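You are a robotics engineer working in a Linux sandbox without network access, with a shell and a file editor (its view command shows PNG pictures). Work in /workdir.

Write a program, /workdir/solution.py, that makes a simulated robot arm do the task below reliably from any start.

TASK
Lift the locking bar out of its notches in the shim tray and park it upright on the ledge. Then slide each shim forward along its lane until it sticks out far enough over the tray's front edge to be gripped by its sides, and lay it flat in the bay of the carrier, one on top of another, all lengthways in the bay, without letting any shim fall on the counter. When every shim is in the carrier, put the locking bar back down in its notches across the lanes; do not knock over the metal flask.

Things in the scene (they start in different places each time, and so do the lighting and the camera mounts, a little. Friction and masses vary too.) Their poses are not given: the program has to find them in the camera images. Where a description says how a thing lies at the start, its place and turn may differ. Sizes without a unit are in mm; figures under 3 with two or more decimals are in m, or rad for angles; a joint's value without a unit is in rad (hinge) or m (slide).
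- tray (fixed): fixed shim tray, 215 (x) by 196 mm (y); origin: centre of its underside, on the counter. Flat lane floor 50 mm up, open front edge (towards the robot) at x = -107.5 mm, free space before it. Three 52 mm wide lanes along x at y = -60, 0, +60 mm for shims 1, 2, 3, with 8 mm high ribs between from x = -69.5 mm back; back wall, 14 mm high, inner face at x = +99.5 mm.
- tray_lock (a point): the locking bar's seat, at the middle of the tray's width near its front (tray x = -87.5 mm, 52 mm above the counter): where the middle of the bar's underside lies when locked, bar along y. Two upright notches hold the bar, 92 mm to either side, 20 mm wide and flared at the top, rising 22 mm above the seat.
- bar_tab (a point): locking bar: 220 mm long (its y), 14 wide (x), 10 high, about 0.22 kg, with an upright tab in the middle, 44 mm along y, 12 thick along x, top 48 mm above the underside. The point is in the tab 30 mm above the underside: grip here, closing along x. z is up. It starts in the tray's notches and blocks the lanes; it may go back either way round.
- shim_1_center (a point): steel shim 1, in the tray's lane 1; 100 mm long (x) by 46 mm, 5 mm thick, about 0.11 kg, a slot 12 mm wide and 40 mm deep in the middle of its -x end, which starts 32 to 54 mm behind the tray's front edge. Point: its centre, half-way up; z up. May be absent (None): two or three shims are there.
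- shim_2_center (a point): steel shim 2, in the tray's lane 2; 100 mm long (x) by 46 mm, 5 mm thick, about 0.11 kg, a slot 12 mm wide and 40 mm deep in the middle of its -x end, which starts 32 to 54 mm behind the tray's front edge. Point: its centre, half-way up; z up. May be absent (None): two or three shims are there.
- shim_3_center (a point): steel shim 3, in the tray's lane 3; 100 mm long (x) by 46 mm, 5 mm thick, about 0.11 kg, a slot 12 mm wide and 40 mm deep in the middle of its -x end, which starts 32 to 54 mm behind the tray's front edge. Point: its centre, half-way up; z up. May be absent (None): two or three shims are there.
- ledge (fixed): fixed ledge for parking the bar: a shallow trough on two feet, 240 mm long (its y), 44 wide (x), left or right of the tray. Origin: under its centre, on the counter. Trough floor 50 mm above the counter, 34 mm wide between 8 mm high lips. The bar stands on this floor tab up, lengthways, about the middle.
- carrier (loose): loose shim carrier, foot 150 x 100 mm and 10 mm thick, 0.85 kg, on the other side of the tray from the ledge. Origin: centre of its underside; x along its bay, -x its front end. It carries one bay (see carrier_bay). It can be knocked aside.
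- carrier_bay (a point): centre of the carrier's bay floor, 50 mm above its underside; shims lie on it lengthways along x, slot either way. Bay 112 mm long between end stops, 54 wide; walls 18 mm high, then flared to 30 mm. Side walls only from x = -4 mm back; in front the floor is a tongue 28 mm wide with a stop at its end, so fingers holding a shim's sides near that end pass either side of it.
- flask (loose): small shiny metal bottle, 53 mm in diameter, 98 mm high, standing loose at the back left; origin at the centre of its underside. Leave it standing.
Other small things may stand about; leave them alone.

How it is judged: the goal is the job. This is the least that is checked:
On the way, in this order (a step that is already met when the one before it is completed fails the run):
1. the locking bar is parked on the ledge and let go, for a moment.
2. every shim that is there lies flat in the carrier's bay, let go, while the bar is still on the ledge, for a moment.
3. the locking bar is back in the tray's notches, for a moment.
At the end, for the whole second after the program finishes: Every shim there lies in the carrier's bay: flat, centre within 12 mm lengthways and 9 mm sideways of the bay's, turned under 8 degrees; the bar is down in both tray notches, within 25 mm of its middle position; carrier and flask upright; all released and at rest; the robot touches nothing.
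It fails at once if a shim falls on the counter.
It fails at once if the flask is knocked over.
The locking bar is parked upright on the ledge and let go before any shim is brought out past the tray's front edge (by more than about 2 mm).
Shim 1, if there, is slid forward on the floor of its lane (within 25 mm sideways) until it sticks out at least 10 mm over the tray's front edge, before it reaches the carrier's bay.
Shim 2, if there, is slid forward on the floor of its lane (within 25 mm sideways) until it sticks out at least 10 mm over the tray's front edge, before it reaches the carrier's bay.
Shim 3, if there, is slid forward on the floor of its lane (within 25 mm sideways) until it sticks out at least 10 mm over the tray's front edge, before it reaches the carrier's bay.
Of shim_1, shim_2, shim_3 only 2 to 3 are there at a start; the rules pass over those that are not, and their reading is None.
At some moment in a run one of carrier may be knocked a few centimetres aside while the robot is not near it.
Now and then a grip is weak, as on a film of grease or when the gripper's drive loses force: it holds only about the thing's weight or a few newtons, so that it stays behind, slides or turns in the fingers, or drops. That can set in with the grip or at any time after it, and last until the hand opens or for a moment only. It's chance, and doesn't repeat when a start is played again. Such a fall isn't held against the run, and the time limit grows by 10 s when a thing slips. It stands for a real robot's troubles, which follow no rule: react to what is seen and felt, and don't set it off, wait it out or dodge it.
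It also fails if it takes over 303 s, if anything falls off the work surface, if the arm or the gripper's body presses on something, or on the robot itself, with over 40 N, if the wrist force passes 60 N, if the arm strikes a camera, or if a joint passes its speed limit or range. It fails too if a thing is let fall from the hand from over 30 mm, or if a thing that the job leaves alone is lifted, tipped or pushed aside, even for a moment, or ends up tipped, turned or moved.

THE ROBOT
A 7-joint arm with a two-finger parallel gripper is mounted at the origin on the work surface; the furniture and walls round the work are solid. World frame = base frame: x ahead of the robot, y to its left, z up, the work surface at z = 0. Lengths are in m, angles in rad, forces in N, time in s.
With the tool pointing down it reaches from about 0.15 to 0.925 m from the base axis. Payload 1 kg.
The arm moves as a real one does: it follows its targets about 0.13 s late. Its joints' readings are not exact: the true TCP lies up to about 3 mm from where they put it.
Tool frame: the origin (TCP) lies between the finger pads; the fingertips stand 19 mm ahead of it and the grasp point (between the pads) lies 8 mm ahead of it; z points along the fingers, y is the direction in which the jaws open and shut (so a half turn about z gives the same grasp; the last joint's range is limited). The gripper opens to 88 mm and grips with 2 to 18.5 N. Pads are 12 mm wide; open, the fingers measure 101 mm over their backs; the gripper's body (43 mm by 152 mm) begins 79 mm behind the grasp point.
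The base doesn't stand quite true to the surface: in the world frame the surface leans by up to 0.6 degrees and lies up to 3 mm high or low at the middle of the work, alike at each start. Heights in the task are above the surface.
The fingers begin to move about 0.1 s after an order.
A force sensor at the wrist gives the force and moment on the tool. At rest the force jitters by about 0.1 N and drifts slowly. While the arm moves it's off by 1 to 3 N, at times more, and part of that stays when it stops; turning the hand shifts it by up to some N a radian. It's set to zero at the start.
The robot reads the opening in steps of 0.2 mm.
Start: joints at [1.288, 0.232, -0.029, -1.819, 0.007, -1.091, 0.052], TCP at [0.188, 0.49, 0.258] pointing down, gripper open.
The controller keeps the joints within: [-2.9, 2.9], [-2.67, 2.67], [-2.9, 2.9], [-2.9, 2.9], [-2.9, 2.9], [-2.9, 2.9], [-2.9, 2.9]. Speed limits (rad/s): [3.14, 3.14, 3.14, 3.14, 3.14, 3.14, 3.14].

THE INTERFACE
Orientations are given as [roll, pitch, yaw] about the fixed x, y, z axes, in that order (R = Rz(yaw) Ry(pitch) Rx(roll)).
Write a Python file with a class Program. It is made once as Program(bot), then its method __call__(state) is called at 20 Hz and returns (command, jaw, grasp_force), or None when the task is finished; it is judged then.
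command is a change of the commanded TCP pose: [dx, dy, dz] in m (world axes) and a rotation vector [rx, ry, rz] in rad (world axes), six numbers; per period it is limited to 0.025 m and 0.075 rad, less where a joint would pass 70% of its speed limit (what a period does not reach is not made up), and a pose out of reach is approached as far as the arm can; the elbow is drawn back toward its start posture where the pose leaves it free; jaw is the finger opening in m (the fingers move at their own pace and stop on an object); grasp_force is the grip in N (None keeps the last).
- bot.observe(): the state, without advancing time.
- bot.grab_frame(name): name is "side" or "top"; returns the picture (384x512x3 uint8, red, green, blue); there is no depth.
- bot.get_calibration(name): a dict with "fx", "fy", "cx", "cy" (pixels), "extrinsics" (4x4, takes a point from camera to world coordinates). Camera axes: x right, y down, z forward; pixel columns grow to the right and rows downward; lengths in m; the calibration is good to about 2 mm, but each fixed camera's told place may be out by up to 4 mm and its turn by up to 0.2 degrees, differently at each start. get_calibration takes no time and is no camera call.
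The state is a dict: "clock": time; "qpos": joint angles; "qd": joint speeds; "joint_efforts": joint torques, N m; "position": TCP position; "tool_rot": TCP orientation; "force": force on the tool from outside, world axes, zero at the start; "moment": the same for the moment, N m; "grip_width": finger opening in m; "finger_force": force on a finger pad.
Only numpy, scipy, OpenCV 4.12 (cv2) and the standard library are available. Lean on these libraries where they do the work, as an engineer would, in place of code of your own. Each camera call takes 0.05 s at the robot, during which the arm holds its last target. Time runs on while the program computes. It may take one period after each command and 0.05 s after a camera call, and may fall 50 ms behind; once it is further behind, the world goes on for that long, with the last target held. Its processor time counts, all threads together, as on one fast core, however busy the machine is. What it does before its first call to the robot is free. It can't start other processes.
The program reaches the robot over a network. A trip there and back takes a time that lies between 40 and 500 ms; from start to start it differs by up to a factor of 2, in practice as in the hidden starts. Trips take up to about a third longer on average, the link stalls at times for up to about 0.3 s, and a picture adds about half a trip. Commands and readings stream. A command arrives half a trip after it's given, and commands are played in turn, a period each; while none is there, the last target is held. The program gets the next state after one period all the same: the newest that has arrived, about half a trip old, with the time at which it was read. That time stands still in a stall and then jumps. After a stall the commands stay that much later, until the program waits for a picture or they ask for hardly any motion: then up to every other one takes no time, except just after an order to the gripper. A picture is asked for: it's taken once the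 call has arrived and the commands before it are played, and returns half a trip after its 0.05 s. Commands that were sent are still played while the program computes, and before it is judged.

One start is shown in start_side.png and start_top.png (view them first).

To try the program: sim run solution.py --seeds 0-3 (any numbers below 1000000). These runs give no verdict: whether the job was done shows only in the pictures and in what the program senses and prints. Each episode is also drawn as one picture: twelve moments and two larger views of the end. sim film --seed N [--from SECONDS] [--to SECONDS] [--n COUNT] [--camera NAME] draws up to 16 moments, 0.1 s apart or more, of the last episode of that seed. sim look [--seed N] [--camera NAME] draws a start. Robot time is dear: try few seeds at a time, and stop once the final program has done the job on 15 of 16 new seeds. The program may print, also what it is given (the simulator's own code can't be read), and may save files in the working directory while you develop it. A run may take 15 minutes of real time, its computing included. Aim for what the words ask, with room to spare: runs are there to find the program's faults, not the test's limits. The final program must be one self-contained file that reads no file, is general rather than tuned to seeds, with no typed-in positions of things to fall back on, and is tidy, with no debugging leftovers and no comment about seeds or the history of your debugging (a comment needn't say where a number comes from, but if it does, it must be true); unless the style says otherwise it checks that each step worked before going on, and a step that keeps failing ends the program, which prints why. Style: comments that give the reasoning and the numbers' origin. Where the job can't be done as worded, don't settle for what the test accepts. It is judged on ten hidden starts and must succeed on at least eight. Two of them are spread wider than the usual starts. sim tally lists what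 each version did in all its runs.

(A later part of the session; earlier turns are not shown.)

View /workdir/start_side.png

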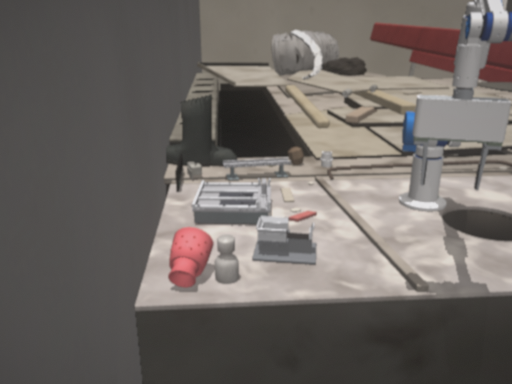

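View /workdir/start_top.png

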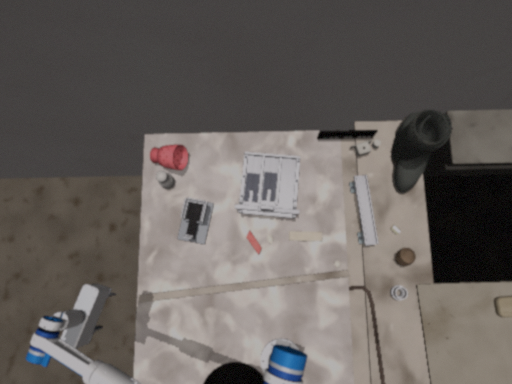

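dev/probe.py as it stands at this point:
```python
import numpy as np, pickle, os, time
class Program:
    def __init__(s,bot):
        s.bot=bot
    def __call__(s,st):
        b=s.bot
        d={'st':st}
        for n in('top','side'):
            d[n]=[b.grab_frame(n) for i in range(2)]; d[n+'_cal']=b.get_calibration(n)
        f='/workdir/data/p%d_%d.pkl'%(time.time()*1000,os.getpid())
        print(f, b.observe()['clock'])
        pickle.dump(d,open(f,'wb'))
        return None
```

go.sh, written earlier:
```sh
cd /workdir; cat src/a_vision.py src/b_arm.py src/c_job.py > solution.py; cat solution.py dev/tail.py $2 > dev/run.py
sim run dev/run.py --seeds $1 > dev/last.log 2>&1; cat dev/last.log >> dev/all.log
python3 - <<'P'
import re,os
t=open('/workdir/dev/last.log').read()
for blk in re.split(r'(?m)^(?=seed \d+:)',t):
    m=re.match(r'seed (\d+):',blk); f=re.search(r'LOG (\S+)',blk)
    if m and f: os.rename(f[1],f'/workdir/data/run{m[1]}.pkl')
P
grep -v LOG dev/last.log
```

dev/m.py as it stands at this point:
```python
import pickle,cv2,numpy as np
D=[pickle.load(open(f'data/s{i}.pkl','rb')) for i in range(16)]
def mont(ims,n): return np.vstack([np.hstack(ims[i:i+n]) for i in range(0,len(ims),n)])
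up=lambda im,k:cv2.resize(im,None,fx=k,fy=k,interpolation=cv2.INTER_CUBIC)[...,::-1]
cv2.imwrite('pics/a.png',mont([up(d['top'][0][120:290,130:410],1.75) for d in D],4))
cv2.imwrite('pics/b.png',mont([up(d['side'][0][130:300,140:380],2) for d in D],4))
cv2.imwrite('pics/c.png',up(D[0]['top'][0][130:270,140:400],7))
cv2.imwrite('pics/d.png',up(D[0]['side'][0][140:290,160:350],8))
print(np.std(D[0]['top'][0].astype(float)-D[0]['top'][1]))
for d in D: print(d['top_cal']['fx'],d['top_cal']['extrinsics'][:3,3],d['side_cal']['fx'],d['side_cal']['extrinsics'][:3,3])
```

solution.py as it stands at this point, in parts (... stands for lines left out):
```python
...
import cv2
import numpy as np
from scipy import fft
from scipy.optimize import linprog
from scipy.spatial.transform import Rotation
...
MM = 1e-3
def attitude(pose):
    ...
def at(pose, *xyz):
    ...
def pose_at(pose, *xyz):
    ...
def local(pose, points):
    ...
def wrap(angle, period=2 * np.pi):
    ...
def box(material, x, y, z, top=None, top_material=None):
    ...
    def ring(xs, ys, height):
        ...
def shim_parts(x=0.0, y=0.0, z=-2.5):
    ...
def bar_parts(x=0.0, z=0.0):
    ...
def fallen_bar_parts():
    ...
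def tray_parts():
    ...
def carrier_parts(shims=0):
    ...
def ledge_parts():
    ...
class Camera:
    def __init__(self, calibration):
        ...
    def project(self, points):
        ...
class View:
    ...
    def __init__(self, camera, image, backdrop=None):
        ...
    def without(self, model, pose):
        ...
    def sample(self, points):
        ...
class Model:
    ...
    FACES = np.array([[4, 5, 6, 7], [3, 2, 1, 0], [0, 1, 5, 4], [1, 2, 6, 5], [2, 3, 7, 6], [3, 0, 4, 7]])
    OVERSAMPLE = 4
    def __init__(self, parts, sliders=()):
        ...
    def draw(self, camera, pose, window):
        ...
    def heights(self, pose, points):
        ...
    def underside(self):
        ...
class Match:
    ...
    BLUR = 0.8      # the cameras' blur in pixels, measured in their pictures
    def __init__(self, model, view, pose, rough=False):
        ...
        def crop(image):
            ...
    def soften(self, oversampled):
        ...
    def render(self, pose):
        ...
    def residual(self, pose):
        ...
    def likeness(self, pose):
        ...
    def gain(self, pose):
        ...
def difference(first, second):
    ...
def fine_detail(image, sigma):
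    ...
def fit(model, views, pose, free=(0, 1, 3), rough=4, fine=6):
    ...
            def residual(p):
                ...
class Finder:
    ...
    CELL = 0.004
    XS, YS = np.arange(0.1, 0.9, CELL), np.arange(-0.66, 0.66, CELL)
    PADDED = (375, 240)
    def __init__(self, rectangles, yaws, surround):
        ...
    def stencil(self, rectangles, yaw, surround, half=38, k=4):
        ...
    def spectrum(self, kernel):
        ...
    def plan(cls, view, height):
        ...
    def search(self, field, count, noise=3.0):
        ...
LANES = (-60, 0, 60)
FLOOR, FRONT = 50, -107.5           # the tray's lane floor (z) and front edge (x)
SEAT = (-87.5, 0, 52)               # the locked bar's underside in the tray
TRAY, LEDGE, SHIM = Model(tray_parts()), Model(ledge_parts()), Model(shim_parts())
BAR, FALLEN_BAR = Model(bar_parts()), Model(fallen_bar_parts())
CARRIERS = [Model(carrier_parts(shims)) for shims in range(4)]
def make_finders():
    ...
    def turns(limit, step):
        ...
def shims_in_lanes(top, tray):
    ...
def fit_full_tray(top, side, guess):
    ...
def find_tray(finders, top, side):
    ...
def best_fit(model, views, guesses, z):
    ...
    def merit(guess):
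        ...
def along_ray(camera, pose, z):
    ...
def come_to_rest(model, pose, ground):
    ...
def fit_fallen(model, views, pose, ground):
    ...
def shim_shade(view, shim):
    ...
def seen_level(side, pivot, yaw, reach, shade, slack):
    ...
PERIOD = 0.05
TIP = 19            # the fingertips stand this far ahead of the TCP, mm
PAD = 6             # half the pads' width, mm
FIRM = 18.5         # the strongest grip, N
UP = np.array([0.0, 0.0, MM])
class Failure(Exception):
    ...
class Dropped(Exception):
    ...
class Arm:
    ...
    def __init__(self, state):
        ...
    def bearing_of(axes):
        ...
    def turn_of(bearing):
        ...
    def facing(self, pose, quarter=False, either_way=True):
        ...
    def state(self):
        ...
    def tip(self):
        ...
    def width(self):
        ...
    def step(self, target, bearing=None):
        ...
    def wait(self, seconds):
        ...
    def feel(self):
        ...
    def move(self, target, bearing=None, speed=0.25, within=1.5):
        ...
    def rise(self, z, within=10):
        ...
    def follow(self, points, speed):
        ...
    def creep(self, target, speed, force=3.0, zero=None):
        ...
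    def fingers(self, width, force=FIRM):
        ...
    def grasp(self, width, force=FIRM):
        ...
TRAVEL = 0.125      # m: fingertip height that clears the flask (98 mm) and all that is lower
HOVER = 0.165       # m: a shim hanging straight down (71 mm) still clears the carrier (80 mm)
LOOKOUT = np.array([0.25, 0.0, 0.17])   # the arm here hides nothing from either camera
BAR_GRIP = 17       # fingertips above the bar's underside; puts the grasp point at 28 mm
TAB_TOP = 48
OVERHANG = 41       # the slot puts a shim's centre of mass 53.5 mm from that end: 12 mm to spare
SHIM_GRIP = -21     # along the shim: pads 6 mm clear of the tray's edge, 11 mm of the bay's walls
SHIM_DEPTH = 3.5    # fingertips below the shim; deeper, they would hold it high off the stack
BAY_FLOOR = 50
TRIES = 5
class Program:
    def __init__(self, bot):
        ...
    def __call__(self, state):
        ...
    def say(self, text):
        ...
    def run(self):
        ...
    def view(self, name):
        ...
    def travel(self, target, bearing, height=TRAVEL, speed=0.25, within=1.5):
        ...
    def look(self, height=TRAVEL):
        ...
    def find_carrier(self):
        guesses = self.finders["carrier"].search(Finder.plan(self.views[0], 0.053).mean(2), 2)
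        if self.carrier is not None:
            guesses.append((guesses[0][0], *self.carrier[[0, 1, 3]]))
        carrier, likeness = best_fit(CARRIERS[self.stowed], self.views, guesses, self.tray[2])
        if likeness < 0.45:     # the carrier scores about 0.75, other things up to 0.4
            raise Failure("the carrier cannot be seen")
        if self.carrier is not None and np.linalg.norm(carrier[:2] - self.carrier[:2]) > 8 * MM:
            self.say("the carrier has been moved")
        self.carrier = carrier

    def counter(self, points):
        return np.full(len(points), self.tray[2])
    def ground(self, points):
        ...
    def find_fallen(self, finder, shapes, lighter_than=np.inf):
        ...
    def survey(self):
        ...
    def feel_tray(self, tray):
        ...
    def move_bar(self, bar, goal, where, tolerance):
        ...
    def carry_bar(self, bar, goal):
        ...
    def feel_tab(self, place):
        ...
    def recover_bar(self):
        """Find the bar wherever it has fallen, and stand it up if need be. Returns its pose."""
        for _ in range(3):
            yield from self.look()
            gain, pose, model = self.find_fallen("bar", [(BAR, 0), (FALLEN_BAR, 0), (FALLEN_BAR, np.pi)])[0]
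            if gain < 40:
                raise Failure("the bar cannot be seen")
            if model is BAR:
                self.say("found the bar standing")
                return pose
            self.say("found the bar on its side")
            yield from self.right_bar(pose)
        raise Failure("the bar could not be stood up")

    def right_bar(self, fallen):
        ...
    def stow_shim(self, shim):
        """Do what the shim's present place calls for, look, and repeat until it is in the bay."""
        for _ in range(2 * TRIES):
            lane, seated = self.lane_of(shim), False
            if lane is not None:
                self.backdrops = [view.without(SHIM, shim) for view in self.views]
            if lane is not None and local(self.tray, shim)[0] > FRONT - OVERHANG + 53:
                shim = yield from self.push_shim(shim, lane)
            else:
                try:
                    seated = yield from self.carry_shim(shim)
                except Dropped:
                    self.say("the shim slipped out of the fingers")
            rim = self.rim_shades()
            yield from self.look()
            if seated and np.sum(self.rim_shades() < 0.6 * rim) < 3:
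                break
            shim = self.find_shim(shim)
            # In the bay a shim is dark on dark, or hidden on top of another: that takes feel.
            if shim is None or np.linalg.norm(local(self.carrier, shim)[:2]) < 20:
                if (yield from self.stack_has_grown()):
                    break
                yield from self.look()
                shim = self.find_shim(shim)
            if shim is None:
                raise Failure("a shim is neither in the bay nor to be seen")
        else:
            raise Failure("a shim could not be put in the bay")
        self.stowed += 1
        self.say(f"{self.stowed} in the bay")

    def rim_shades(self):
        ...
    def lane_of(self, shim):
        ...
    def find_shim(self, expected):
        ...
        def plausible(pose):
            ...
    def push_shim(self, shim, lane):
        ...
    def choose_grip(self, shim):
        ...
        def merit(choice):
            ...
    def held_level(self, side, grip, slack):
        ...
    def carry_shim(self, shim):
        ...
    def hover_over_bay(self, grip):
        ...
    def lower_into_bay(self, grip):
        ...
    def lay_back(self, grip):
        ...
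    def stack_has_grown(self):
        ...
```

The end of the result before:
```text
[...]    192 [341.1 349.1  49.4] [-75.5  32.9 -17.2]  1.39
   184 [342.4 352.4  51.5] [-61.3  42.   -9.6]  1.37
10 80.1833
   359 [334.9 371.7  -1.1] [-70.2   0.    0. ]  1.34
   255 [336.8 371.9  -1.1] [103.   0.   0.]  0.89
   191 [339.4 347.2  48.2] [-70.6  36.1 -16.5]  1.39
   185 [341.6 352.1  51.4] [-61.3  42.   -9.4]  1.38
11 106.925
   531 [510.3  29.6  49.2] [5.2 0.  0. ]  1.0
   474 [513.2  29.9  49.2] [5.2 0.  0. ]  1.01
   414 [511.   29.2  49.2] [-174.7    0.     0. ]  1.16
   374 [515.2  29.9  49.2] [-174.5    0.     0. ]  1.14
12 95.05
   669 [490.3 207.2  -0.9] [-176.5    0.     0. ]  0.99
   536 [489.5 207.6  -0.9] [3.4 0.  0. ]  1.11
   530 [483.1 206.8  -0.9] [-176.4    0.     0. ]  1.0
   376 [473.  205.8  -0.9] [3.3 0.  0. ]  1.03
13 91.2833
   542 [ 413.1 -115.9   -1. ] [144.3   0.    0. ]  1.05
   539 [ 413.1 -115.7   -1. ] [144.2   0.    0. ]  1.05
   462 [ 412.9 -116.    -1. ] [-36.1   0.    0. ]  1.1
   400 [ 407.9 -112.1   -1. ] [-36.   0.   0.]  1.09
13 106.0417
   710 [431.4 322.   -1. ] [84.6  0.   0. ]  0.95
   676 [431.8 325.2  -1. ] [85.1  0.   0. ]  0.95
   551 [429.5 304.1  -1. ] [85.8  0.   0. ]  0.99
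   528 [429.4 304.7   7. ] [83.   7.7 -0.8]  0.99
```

```bash
cd /workdir; python3 - <<'E'
s=open('src/c_job.py').read()
def rep(a,b):
    global s
    assert a in s,a
    s=s.replace(a,b)
rep('''            self.say("the carrier has been moved")
''','''            self.say("the carrier has been moved")
            for pose in (self.carrier, carrier):
                self.backdrops = [View(view.camera, backdrop).without(CARRIERS[0], pose)
                                  for view, backdrop in zip(self.views, self.backdrops)]
''')
rep('''            if gain < 40:
                raise Failure("the bar cannot be seen")
''','''            if gain < 100:      # it covers about 300 pixels of the top view alone
                raise Failure("the bar cannot be seen")
            if tilt(pose) > 25:
                raise Failure("the bar has come to lean too steeply to be gripped")
''')
rep('''                raise Failure("a shim is neither in the bay nor to be seen")
''','''                raise Failure("a shim is neither in the bay nor to be seen")
            if tilt(shim) > 45:
                raise Failure("a shim has come to lean too steeply to be gripped")
''')
open('src/c_job.py','w').write(s)
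s=open('src/a_vision.py').read()
rep('''def wrap(''','''def tilt(pose):
    """Degrees from level."""
    return np.degrees(np.arccos(min(attitude(pose)[2, 2], 1.0)))


def wrap(''')
open('src/a_vision.py','w').write(s)
E
sim run dev/probe.py --seeds 100-139 > dev/probe.log; python3 - <<'E'
import re,os
t=open('/workdir/dev/probe.log').read()
for s,f in re.findall(r'seed (\d+):.*?(/workdir/data/p\S+)',t,re.S): os.rename(f,f'/workdir/data/s{s}.pkl')
E
cat src/*.py > solution.py; cat > dev/t8.py <<'E'
import sys,pickle,time; sys.path.insert(0,'.')
from solution import *
import solution
np.set_printoptions(suppress=True,precision=1,linewidth=200)
F=make_finders(); f=lambda p:np.round(p[:4]*[1e3,1e3,1e3,57.3],1)
LK=[]; bf=solution.best_fit
def bf2(*a):
    r=bf(*a); LK.append(round(r[1],2)); return r
solution.best_fit=bf2
ft=solution.find_tray
def ft2(*a):
    r=ft(*a); LK.append(round(r[0],2)); P.bt=r[1]; P.bs=r[2]; return r
solution.find_tray=ft2
for i in range(int(sys.argv[1]),int(sys.argv[2])):
    d=pickle.load(open(f'data/s{i}.pkl','rb')); LK.clear()
    P=Program.__new__(Program); P.finders=F; P.carrier=None; P.stowed=0; P.say=lambda t:0
    P.cameras={n:Camera(d[n+'_cal']) for n in('top','side')}; P.view=lambda n:View(P.cameras[n],d[n][0])
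    def feel(t):
        return np.r_[P.bt[:2],-.0035,t[3]]
        yield
    P.feel_tray=feel
    try: list(P.survey())
    except Failure as e: print(i,e,LK); continue
    print(i,LK,f(P.tray),f(P.bs-P.bt)[[0,2]],'bar %.1f'%(P.bt[6]*1e3),np.array([local(P.tray,s)[0] for s in P.waiting]),f(P.carrier),f(P.ledge))
    im=cv2.resize(d['top'][0],None,fx=3,fy=3,interpolation=cv2.INTER_CUBIC); cam=P.cameras['top']
    def poly(p,x,y,z): cv2.polylines(im,[((cam.project(np.array([at(p,a*x,b*y,z) for a,b in((1,1),(1,-1),(-1,-1),(-1,1))]))+.5)*3).astype(np.int32)],True,(0,255,0))
    poly(P.tray,107,98,50); poly(P.carrier,56,27,50); poly(P.ledge,22,120,58)
    for s in P.waiting: poly(s,50,23,2)
    cv2.imwrite(f'pics/o{i}.png',cv2.resize(im[390:780,390:1200,::-1],None,fx=.6,fy=.6,interpolation=cv2.INTER_AREA))
E
for k in 100 110 120 130; do python3 dev/t8.py $k $((k+10)) > dev/t8_$k.log & done; wait; cat dev/t8_1*.log
python3 -c "
import cv2,numpy as np
I=[cv2.imread(f'pics/o{i}.png') for i in range(100,140)]; I=[i if i is not None else np.zeros((234,486,3),np.uint8) for i in I]
cv2.imwrite('pics/a.png',np.vstack([np.hstack(I[k:k+4]) for k in range(0,40,4)]))"
cat dev/fault.py - > dev/f1.py <<'E'
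MAXF=3; PROB=.9; KINDS={'shim':['drop']}; TIMES={'shim':(4,6.5)}
E
bash dev/go.sh 21-24 dev/f1.py | grep -v drawn
```

View /workdir/pics/a.png

```text
100 [0.84, 0.72, 0.76] [615.6 -18.9  -3.5   3.4] [ 7.2 -7.2] bar -2.3 [-23.3 -18.8  -9.4] [571.1 262.   -3.5  -3.7] [ 447.8 -279.9   -3.5  -77.8]
101 [0.86, 0.78, 0.81] [591.8 -42.6  -3.5  -2.3] [ 1.8 -0.8] bar -3.7 [-21.6 -12.2] [534.  216.4  -3.6 -26.4] [ 445.7 -303.    -3.5  -84.8]
102 [0.85, 0.73, 0.63] [590.1   9.6  -3.5  -2.6] [-2.5  3.3] bar -4.7 [-17.1  -2.7 -22.5] [381.4 211.3  -3.2  -2.2] [ 444.9 -276.6   -3.5   77. ]
103 [0.83, 0.76, 0.82] [616.6  25.   -3.5  -2.7] [ 1.  -1.6] bar -7.0 [ -4.1 -13.9] [409.2 301.1  -0.5 -11.9] [ 483.5 -282.9   -3.5  -81.9]
104 [0.84, 0.76, 0.79] [604.2  19.3  -3.5  -6.6] [ 4.6 -1.9] bar 4.6 [ -8.7 -10.2 -16.6] [519.9 225.7  -2.6  -1.9] [ 443.9 -293.6   -3.5  -90.1]
105 [0.85, 0.71, 0.77] [586.2 -28.   -3.5   3.1] [0.5 0.4] bar -0.4 [ -6.3 -22.2] [521.2 334.4  -1.6  20.5] [ 450.1 -304.3   -3.5   83. ]
106 the tray and its shims cannot be seen [0.59]
107 [0.86, 0.79, 0.74] [574.7 -10.   -3.5   7.2] [ 5.  -6.3] bar 5.7 [-16.8  -4.7] [545.1 234.9  -3.9 -34.5] [ 466.8 -293.6   -3.5  -86.3]
108 [0.81, 0.78, 0.65] [610.8   9.7  -3.5  -2.2] [ 4.7 -8.2] bar -7.6 [-16.5 -16.9] [545.7 288.   -3.  -28.9] [ 469.6 -281.4   -3.5  -81.4]
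109 [0.86, 0.76, 0.79] [602.1  14.7  -3.5  -3. ] [  3.3 -10.3] bar 1.1 [-21.5 -22.8] [383.  229.   -3.2   2.1] [ 458.4 -318.7   -3.5   84.9]
110 [0.87, 0.8, 0.77] [605.7  12.3  -3.5   0.5] [10.3  4.3] bar 0.5 [-16.8  -9.1 -12.4] [457.8 216.3  -2.5  -4.4] [ 463.2 -298.9   -3.5   82.1]
111 [0.68, 0.82, 0.79] [591.8 -58.5  -3.5  -4.9] [ 3.  -2.3] bar -12.4 [-15.7  -8.9] [346.1 368.1  -2.2  31. ] [ 470.5 -315.1   -3.5   76.1]
112 [0.86, 0.75, 0.68] [575.5  38.4  -3.5  -8.1] [-2.4  2.2] bar -1.0 [ -5.4 -19.1 -21.1] [479.  403.5  -2.   -6.7] [ 462.9 -289.2   -3.5   74.3]
113 [0.87, 0.76, 0.74] [597.   13.6  -3.5  -4.8] [ 5.2 -0.9] bar -6.0 [-10.  -20.5] [466.2 330.2  -2.   15.6] [ 449.8 -296.5   -3.5  -87.5]
114 [0.88, 0.75, 0.78] [597.8 -39.3  -3.5   3.4] [ 9.2 -5.5] bar -0.1 [-13.2  -6.2  -7.7] [434.5 249.2  -2.8  18.4] [ 456.5 -315.4   -3.5   82.4]
115 [0.87, 0.79, 0.76] [610.1  16.1  -3.5  -1.7] [ 2.4 -5.3] bar -8.8 [-22.4  -8.5 -14.7] [349.6 343.7  -2.2   3.7] [ 446.  -314.2   -3.5  -74.1]
116 [0.82, 0.76, 0.78] [586.5 -23.4  -3.5   1.2] [ 4.9 -3. ] bar 4.6 [-23.5 -23.4] [508.1 198.6  -2.5 -30.2] [ 437.6 -271.4   -3.5   87.2]
117 [0.82, 0.81, 0.74] [599.7 -20.6  -3.5   2.5] [  2.6 -10. ] bar -0.3 [-16.  -17.3] [380.4 277.6  -0.9  -4.5] [ 477.6 -282.1   -3.5   78.5]
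118 [0.85, 0.79, 0.78] [611.7  44.1  -3.5  -5. ] [ 4.4 -2.7] bar -2.8 [-11.  -16.1 -14. ] [511.9 330.4  -2.5  -0.8] [ 461.5 -284.7   -3.5   81.6]
119 [0.85, 0.78, 0.78] [617.3  27.2  -3.5  -6.1] [-2.  -7.9] bar -10.1 [-21.1 -13.3] [372.1 284.2  -2.    7.6] [ 474.7 -291.7   -3.5  -82.4]
120 [0.87, 0.75, 0.8] [610.7  30.4  -3.5   8. ] [ 6.5 -6.8] bar 0.5 [-17.7  -4.4 -11. ] [434.2 226.5  -2.5  -9.5] [ 475.5 -310.6   -3.5   83.4]
121 [0.88, 0.75, 0.68] [573.1  21.9  -3.5   8.3] [ 7.  -8.6] bar -4.2 [-15.1  -8.6  -8.3] [444.1 399.7  -3.    5.4] [ 474.1 -291.6   -3.5   83.7]
122 [0.85, 0.77, 0.75] [596.1  -2.3  -3.5  -1.8] [5.4 0.1] bar -7.1 [-12.1 -13.3  -9.3] [421.3 233.6  -2.5 -24. ] [ 470.6 -314.4   -3.5   78.7]
123 [0.82, 0.8, 0.56] [603.7 -39.9  -3.5  -5.1] [-1.7 -2. ] bar 4.8 [-6.8 -4.1] [413.2 166.6  -2.2   3.7] [ 477.3 -275.7   -3.5   88.5]
124 [0.87, 0.74, 0.71] [583.3 -32.3  -3.5  -1.8] [-7.2 -7.3] bar -9.5 [-11.7  -6.1 -15.1] [440.9 262.5  -1.6  10.3] [ 481.6 -285.4   -3.5   88.8]
125 [0.85, 0.75, 0.78] [569.9  16.2  -3.5   5.6] [ 2.4 -2.5] bar 1.5 [-6.6 -4.3] [383.4 245.5  -3.5  -3.3] [ 436.3 -306.    -3.5   78.5]
126 [0.88, 0.76, 0.7] [582.2  29.1  -3.5  -1.7] [ 2.5 -2.2] bar -8.6 [-19.3 -21.2 -16.1] [388.  178.2  -3.5  -6.6] [ 454.5 -308.4   -3.5   87.6]
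127 [0.88, 0.82, 0.78] [572.7 -27.3  -3.5   6.9] [0.8 1.3] bar 0.7 [ -5.5 -19.6 -13.1] [499.8 251.3  -2.2 -11.5] [ 479.6 -302.8   -3.5  -82.8]
128 [0.82, 0.79, 0.72] [599.8  -2.7  -3.5  -1.5] [ 5.6 -6. ] bar 0.7 [-7.6 -4. ] [578.9 215.1  -2.7 -12.8] [ 466.2 -300.    -3.5   74.9]
129 [0.83, 0.8, 0.77] [577.8  -3.3  -3.5   1.6] [-0.3 -7.1] bar 9.9 [-17.8 -17.8] [376.4 201.6  -0.5  -1.8] [ 439.9 -278.9   -3.5   78.7]
130 [0.85, 0.73, 0.82] [578.1  -0.4  -3.5   0.6] [ 3.7 -2.1] bar -5.7 [-23. -16.] [454.1 216.4  -2.6 -13.5] [ 453.5 -279.3   -3.5   76.6]
131 [0.85, 0.74, 0.72] [599.4   8.6  -3.5  -6.1] [ 0.7 -2.1] bar 7.9 [-9.8 -5.6] [448.6 292.4  -3.3 -12.4] [ 470.  -281.4   -3.5  -79.2]
132 [0.86, 0.83, 0.73] [608.7 -22.5  -3.5  -5.8] [-1.9 -3.1] bar -5.9 [ -8.7 -17.1] [514.7 293.7  -3.    0.5] [ 463.3 -303.9   -3.5   83. ]
133 [0.82, 0.86, 0.78] [616.8  50.6  -3.5   5.4] [-2.8 -3.1] bar 3.0 [ -5.1 -11.  -21.4] [484.9 302.   -1.6 -16.7] [ 456.5 -298.7   -3.5   81.8]
134 [0.86, 0.83, 0.77] [616.4  -5.8  -3.5   4.7] [ 1.6 -9. ] bar 6.4 [-19.5 -18.9] [455.2 263.2  -1.2 -11.4] [ 483.3 -295.4   -3.5   86.1]
135 [0.87, 0.81, 0.64] [593.7 -23.9  -3.5   8.6] [ 4.3 -8.4] bar -5.3 [-22.4  -3.7] [498.2 381.   -2.4  17.1] [ 486.1 -291.1   -3.5  -83. ]
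136 [0.87, 0.57, 0.73] [610.   24.7  -3.5   8.6] [ 0.5 -5.6] bar 0.6 [-21.2  -7.4] [445.6 427.6  -7.6  -1.4] [ 449.1 -301.6   -3.5  -86.7]
137 [0.83, 0.78, 0.81] [582.5  36.8  -3.5  -8. ] [ 8.6 -1.6] bar -1.9 [-25.4 -23.3  -5.7] [537.5 267.6  -3.4 -36.7] [ 459.1 -281.4   -3.5   73.4]
138 [0.85, 0.78, 0.76] [601.2   1.   -3.5   5.9] [ 1.7 -6.7] bar 1.6 [-24.7  -9.2  -6.1] [498.1 316.5  -2.6  17. ] [ 457.7 -315.6   -3.5   73.8]
139 [0.87, 0.77, 0.72] [615.9   2.   -3.5  -2.8] [ 2.1 -5.7] bar 4.8 [-13.9  -5.6  -4.6] [367.8 385.8  -2.9  17.9] [ 453.  -290.4   -3.5  -80. ]
seed 21: ran (204.52 s, 17.93 s of it while the program computed)
  peaks (forces smoothed over 0.04 s; joint_speed as a share of its limit): {'wrist_N': 32.21, 'joint_speed': 0.7}
  printed:
     16.1 s: found the tray with 3 shims, the carrier and the ledge
     39.7 s:   tab -2.3
     39.7 s: the bar is on the ledge
     48.7 s: the carrier has been moved
     48.7 s:   shim tray [-97.5   0.6  52.5] carrier [ 210.4 -234.7   50. ] ang [-7.]
     55.2 s: FAULT planned shim drop at 60.1
     60.3 s:   not level
     60.3 s: the shim has turned in the fingers or will not seat: laying it back on the tray
     61.3 s: the shim slipped out of the fingers
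     63.1 s:     cand 688 [336.  277.4  74. ] [131.6  20.   18.6] 
     63.1 s:     cand 649 [334.1 278.9  71.5] [133.6  19.1  27.7] 
     63.1 s:     cand 634 [336.4 276.6  75.5] [131.2  21.   21.3] 
     63.1 s:   shim tray [-294.3  211.4   77.5] carrier [ 17.6 -20.8  74.7] ang [131.6  20.   18.6]
     63.1 s:   grip [-48.4 -20.  -18.6] -21
     72.5 s: FAULT planned shim drop at 78.8
     79.2 s: the shim slipped out of the fingers
     82.0 s:     cand 395 [279.9 205.1   5.7] [-74.3   7.2   2.1] 
     82.0 s:     cand 393 [279.9 205.1   5.7] [-74.3   7.1   2.3] 
     82.0 s:     cand 354 [279.5 204.4  -1. ] [-73.7   0.    0. ] 
     82.0 s:   shim tray [-341.9  133.2    9.2] carrier [-31.1 -97.4   6.3] ang [-74.3   7.2   2.1]
     82.0 s:   grip [105.7  -7.2  -2.1] -21
     93.8 s: the fingers are blocked
     98.6 s:     cand 392 [279.9 205.1   5.5] [-74.3   7.    2. ] 
     98.6 s:     cand 391 [280.  205.1   5.5] [-74.2   6.9   2.2] 
     98.6 s:     cand 356 [279.3 205.1  -1. ] [-73.9   0.    0. ] 
     98.6 s:   shim tray [-341.9  133.3    9. ] carrier [-31.  -97.    6.5] ang [-74.3   7.    2. ]
     98.6 s:   grip [105.7  -7.   -2. ] -21
    110.5 s: the fingers are blocked
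    115.3 s:     cand 391 [280.  205.1   5.5] [-74.2   6.9   2.2] 
    115.3 s:     cand 390 [279.8 205.    5.5] [-74.3   7.    2. ] 
    115.3 s:     cand 355 [279.3 205.   -1. ] [-73.8   0.    0. ] 
    115.3 s:   shim tray [-341.8  133.2    9. ] carrier [-31.  -97.    6.5] ang [-74.2   6.9   2.2]
    115.3 s:   grip [105.8  -6.9  -2.2] -21
    127.5 s: the fingers are blocked
    132.4 s:     cand 392 [279.9 205.1   5.5] [-74.3   6.9   2.2] 
    132.4 s:     cand 391 [279.8 205.    5.5] [-74.3   7.    2.1] 
    132.4 s:     cand 353 [279.5 204.3  -1. ] [-73.8   0.    0. ] 
    132.4 s:   shim tray [-341.8  133.2    9. ] carrier [-30.8 -97.1   6.5] ang [-74.3   6.9   2.2]
    132.4 s:   grip [105.7  -6.9  -2.2] -21
    145.0 s: the fingers are blocked
    149.9 s:     cand 393 [279.9 205.1   5.5] [-74.3   7.    2.1] 
    149.9 s:     cand 392 [279.9 205.1   5.5] [-74.4   6.9   2.3] 
    149.9 s:     cand 355 [279.4 204.6  -1. ] [-73.9   0.    0. ] 
    149.9 s:   shim tray [-341.9  133.3    9. ] carrier [-30.9 -97.1   6.5] ang [-74.3   7.    2.1]
    149.9 s:   grip [105.7  -7.   -2.1] -21
    162.2 s: the fingers are blocked
    167.0 s:     cand 395 [279.9 205.1   5.5] [-74.3   7.    2. ] 
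    167.0 s:     cand 394 [279.8 205.1   5.5] [-74.3   6.9   2.2] 
    167.0 s:     cand 356 [279.4 204.5  -1. ] [-73.8   0.    0. ] 
    167.0 s:   shim tray [-341.9  133.2    9. ] carrier [-31.  -97.1   6.5] ang [-74.3   7.    2. ]
    167.0 s:   grip [105.7  -7.   -2. ] -21
    179.1 s: the fingers are blocked
    183.9 s:     cand 393 [279.9 205.1   5.5] [-74.3   7.    2. ] 
    183.9 s:     cand 392 [279.9 205.1   5.5] [-74.2   6.9   2.2] 
    183.9 s:     cand 356 [279.2 205.4  -1. ] [-74.   0.   0.] 
    183.9 s:   shim tray [-341.9  133.2    9. ] carrier [-30.8 -97.2   6.5] ang [-74.3   7.    2. ]
    183.9 s:   grip [105.7  -7.   -2. ] -21
    196.2 s: the fingers are blocked
    201.0 s:     cand 392 [279.8 205.1   5.5] [-74.3   7.    2. ] 
    201.0 s:     cand 392 [279.9 205.1   5.5] [-74.3   6.9   2.2] 
    201.0 s:     cand 352 [279.2 205.2  -1. ] [-73.8   0.    0. ] 
    201.0 s:   shim tray [-341.9  133.2    9. ] carrier [-31.  -97.2   6.5] ang [-74.3   7.    2. ]
    201.0 s: stopped: a shim could not be put in the bay
seed 22: ran (156.57 s, 6.84 s of it while the program computed)
  peaks (forces smoothed over 0.04 s; joint_speed as a share of its limit): {'wrist_N': 14.36, 'joint_speed': 0.48}
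  printed:
     15.3 s: found the tray with 2 shims, the carrier and the ledge
     37.7 s:   tab -1.8
     37.7 s: the bar is on the ledge
     46.4 s:   shim tray [-99.1  -0.3  52.5] carrier [  41.5 -311.3   50.7] ang [5.]
     53.1 s: FAULT planned shim drop at 57.1
     58.1 s:   not level
     58.1 s: the shim has turned in the fingers or will not seat: laying it back on the tray
     58.5 s: the shim slipped out of the fingers
     60.7 s:     cand 423 [375.5 258.7  65.6] [-163.4   19.8    0. ] 
     60.7 s:     cand 422 [375.5 258.7  65.6] [-163.5   19.8   -0. ] 
     60.7 s:     cand 391 [375.  259.3  65.6] [ 16.6 -19.9   0. ] 
     60.7 s:   shim tray [-177.8  303.8   69.4] carrier [24.7  4.1 68.4] ang [-163.4   19.8    0. ]
     60.7 s:   grip [ 16.6 -19.8  -0. ] -43
     70.1 s: FAULT planned shim drop at 75.3
     75.6 s:   not level
     75.6 s: the shim has turned in the fingers or will not seat: laying it back on the tray
     76.6 s: the shim slipped out of the fingers
     79.1 s:     cand 363 [354.2 247.2  49.5] [22.1  0.   0. ] 
     79.1 s:     cand 362 [354.1 247.2  49.5] [22.1 -0.   0. ] 
     79.1 s:     cand 298 [356.4 255.9  -1.3] [22.  0.  0.] 
     79.1 s:   shim tray [-199.8  293.7   53.3] carrier [ 1.3 -1.1 52.5] ang [22.1  0.   0. ]
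     93.2 s: 1 in the bay
    102.9 s:   shim tray [-99.   57.4  52.5] carrier [  52.4 -251.8   51.6] ang [5.9]
    109.3 s: FAULT planned shim drop at 115.0
    116.2 s: the shim slipped out of the fingers
    119.5 s:     cand 144 [357.8 251.   55. ] [-164.9   -0.     0. ] 
    119.5 s:     cand 144 [357.8 251.   55. ] [-164.9    0.    -0. ] 
    119.5 s:     cand 78 [356.9 252.1  55. ] [13.5 -0.   0. ] 
    119.5 s:   shim tray [-196.   297.2   58.8] carrier [ 5.6  1.9 57.4] ang [-164.9   -0.     0. ]
    133.8 s: 2 in the bay
    154.6 s:   tab -0.1
    154.6 s: the bar is in its notches
    154.6 s: done
seed 23: ran (153.04 s, 6.84 s of it while the program computed)
  peaks (forces smoothed over 0.04 s; joint_speed as a share of its limit): {'wrist_N': 17.89, 'joint_speed': 0.47}
  printed:
     15.2 s: found the tray with 2 shims, the carrier and the ledge
     36.8 s:   tab -2.1
     36.8 s: the bar is on the ledge
     45.5 s: the carrier has been moved
     45.5 s:   shim tray [-97.2 -59.3  52.5] carrier [  67.6 -241.3   50.2] ang [-6.8]
     51.6 s: FAULT planned shim drop at 55.8
     56.4 s:   not level
     56.4 s: the shim has turned in the fingers or will not seat: laying it back on the tray
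     57.0 s: the shim slipped out of the fingers
     58.3 s:     cand 397 [385.4 196.5  66.6] [-162.3   19.8   -0. ] 
     58.3 s:     cand 393 [385.4 196.5  66.6] [-162.2   19.8   -0. ] 
     58.3 s:     cand 385 [385.5 196.5  66.1] [-162.1   17.8    1.9] 
     58.3 s:   shim tray [-239.   143.7   70.2] carrier [24.9  4.8 68.4] ang [-162.3   19.8   -0. ]
     58.3 s:   grip [ 17.7 -19.8   0. ] -43
     67.5 s: FAULT planned shim drop at 73.1
     73.5 s:   seat [-41.1   0.4 101.5]
     73.5 s: the shim has turned in the fingers or will not seat: laying it back on the tray
     74.3 s: the shim slipped out of the fingers
     76.8 s:     cand 243 [370.2 192.   -1.1] [18.  0.  0.] 
     76.8 s:     cand 221 [367.9 186.9  51.6] [19.1  0.   0. ] 
     76.8 s:     cand 219 [367.6 186.9  51.6] [19.2 -0.   0. ] 
     76.8 s:   shim tray [-253.6  137.5    2.5] carrier [ 7.5  2.9 -0.2] ang [18.  0.  0.]
     90.9 s: 1 in the bay
    100.8 s:   shim tray [-97.3  61.2  52.5] carrier [ 118.2 -130.7   50.3] ang [-7.]
    107.1 s: FAULT planned shim drop at 111.9
    112.5 s:   seat [-19.    0.3  63.9]
    112.5 s: the shim has turned in the fingers or will not seat: laying it back on the tray
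    113.2 s: the shim slipped out of the fingers
    115.2 s:     cand 92 [361.8 185.1  56.2] [-159.1    0.    -0. ] 
    115.2 s:     cand 91 [362.3 189.8  -1.1] [-160.3    0.     0. ] 
    115.2 s:     cand 90 [361.3 185.2  56.2] [-158.6   -0.    -0. ] 
    115.2 s:   shim None
    129.5 s: 2 in the bay
    151.1 s:   tab 0.1
    151.1 s: the bar is in its notches
    151.1 s: done
seed 24: ran (301.5 s, 15.89 s of it while the program computed)
  peaks (forces smoothed over 0.04 s; joint_speed as a share of its limit): {'wrist_N': 22.11, 'joint_speed': 0.36}
  printed:
     15.8 s: found the tray with 2 shims, the carrier and the ledge
     38.6 s:   tab -1.8
     38.6 s: the bar is on the ledge
     47.5 s: the carrier has been moved
     47.5 s:   shim tray [-98.1  -1.2  52.5] carrier [  48.9 -420.3   51.7] ang [-3.7]
     54.3 s: FAULT planned shim drop at 58.5
     59.7 s: the shim slipped out of the fingers
     62.6 s:     cand 277 [324.8 359.3  49. ] [-171.4   -0.    -0. ] 
     62.6 s:     cand 276 [324.8 359.3  49. ] [-171.4    0.     0. ] 
     62.6 s:     cand 265 [323.  359.1  49. ] [-170.5    0.1   -0.1] 
     62.6 s:   shim tray [-277.7  388.    52.9] carrier [ 0.4  5.7 52.5] ang [-171.4   -0.    -0. ]
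     79.0 s:     cand 340 [328.2 358.   48.6] [-169.3    0.     0. ] 
     79.0 s:     cand 339 [328.2 358.   48.6] [-169.3    0.    -0. ] 
     79.0 s:     cand 286 [328.9 370.8  -1.4] [-169.9    0.     0. ] 
     79.0 s:   shim tray [-274.2  386.9   52.4] carrier [ 2.4  4.4 52.5] ang [-169.3    0.     0. ]
     79.0 s:   grip [10.7  0.   0. ] -21
     88.3 s: FAULT planned shim drop at 92.3
     92.7 s:   seat [-20.2   1.1  66.3]
     92.7 s: the shim has turned in the fingers or will not seat: laying it back on the tray
     93.5 s: the shim slipped out of the fingers
     96.5 s:     cand 422 [281.5 289.3   9. ] [-165.8    0.   -19. ] 
     96.5 s:     cand 393 [280.8 292.2  -1.4] [-165.7    0.     0. ] 
     96.5 s:     cand 392 [280.8 292.2  -1.4] [-165.7    0.     0. ] 
     96.5 s:   shim tray [-317.1  315.7   12.9] carrier [-60.8 -49.4  12.4] ang [-165.8    0.   -19. ]
     96.5 s:   grip [14.2  0.  19. ] -21
    105.0 s: the fingers missed the shim
    108.9 s:     cand 372 [280.8 296.7  -1.4] [-163.7    0.     0. ] 
    108.9 s:     cand 371 [280.8 296.6  -1.4] [-163.7    0.     0. ] 
    108.9 s:     cand 366 [284.2 293.5  18.1] [-165.1    6.8   -2.6] 
    108.9 s:   shim tray [-318.2  323.1    2.5] carrier [-59.9 -42.7   1.6] ang [-163.7    0.     0. ]
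    108.9 s:   grip [16.3  0.   0. ] -32
    119.2 s: FAULT planned shim drop at 124.2
    124.5 s:   seat [-31.9   0.6  50.7]
    124.5 s: the shim has turned in the fingers or will not seat: laying it back on the tray
    125.4 s: the shim slipped out of the fingers
    128.3 s:     cand 630 [297.4 346.4  66.4] [-164.5  -21.7   -0. ] 
    128.3 s:     cand 626 [297.3 346.4  66.4] [-164.3  -21.7   -0. ] 
    128.3 s:     cand 481 [291.6 344.6  67.6] [15.  22.6 -0. ] 
    128.3 s:   shim tray [-304.3  373.6   70.3] carrier [-29.1   0.1  69.9] ang [-164.5  -21.7   -0. ]
    128.3 s:   grip [15.5 21.7  0. ] -21
    144.2 s:   seat [-20.6   0.5  -3.6]
    148.7 s: 1 in the bay
    159.2 s:   shim tray [-97.3 -62.9  52.5] carrier [  28.2 -476.6   52.4] ang [-3.8]
    174.5 s:   seat [-20.3   0.5  10. ]
    174.5 s: the shim has turned in the fingers or will not seat: laying it back on the tray
    191.0 s:     cand 374 [513.8 -40.9  48.6] [-1.  0.  0.] 
    191.0 s:     cand 374 [513.8 -40.9  48.6] [-1.  0.  0.] 
    191.0 s:     cand 306 [522.9 -44.1  -1.4] [-2.  0.  0.] 
    191.0 s:   shim tray [-66.7  -1.   52.5] carrier [  76.9 -427.7   52.7] ang [-1.  0.  0.]
    200.3 s:   shim tray [-97.9  -0.3  52.5] carrier [  47.8 -417.    52.8] ang [-3.7]
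    215.4 s:   seat [-20.2   0.6   9.6]
    215.4 s: the shim has turned in the fingers or will not seat: laying it back on the tray
    231.8 s:   shim tray [-72.5  -1.1  52.5] carrier [  71.  -425.9   52.8] ang [-3.5]
    240.1 s:   shim tray [-98.   -1.4  52.5] carrier [  47.7 -418.1   52.5] ang [-3.9]
    255.3 s:   seat [-20.2   0.6   9.5]
    255.3 s: the shim has turned in the fingers or will not seat: laying it back on the tray
    271.8 s:   shim tray [-80.2  -0.8  52.5] carrier [  64.4 -423.3   52.4] ang [-3.2]
    278.8 s:   shim tray [-65.3  -1.4  52.5] carrier [  78.3 -428.3   52.8] ang [-2.]
    287.3 s:   shim tray [-97.8  -0.9  52.5] carrier [  48.1 -417.7   52.5] ang [-3.8]
4 run
[ WARN:0@0.027] global loadsave.cpp:275 findDecoder imread_('pics/o106.png'): can't open/read file: check file path/integrity
```

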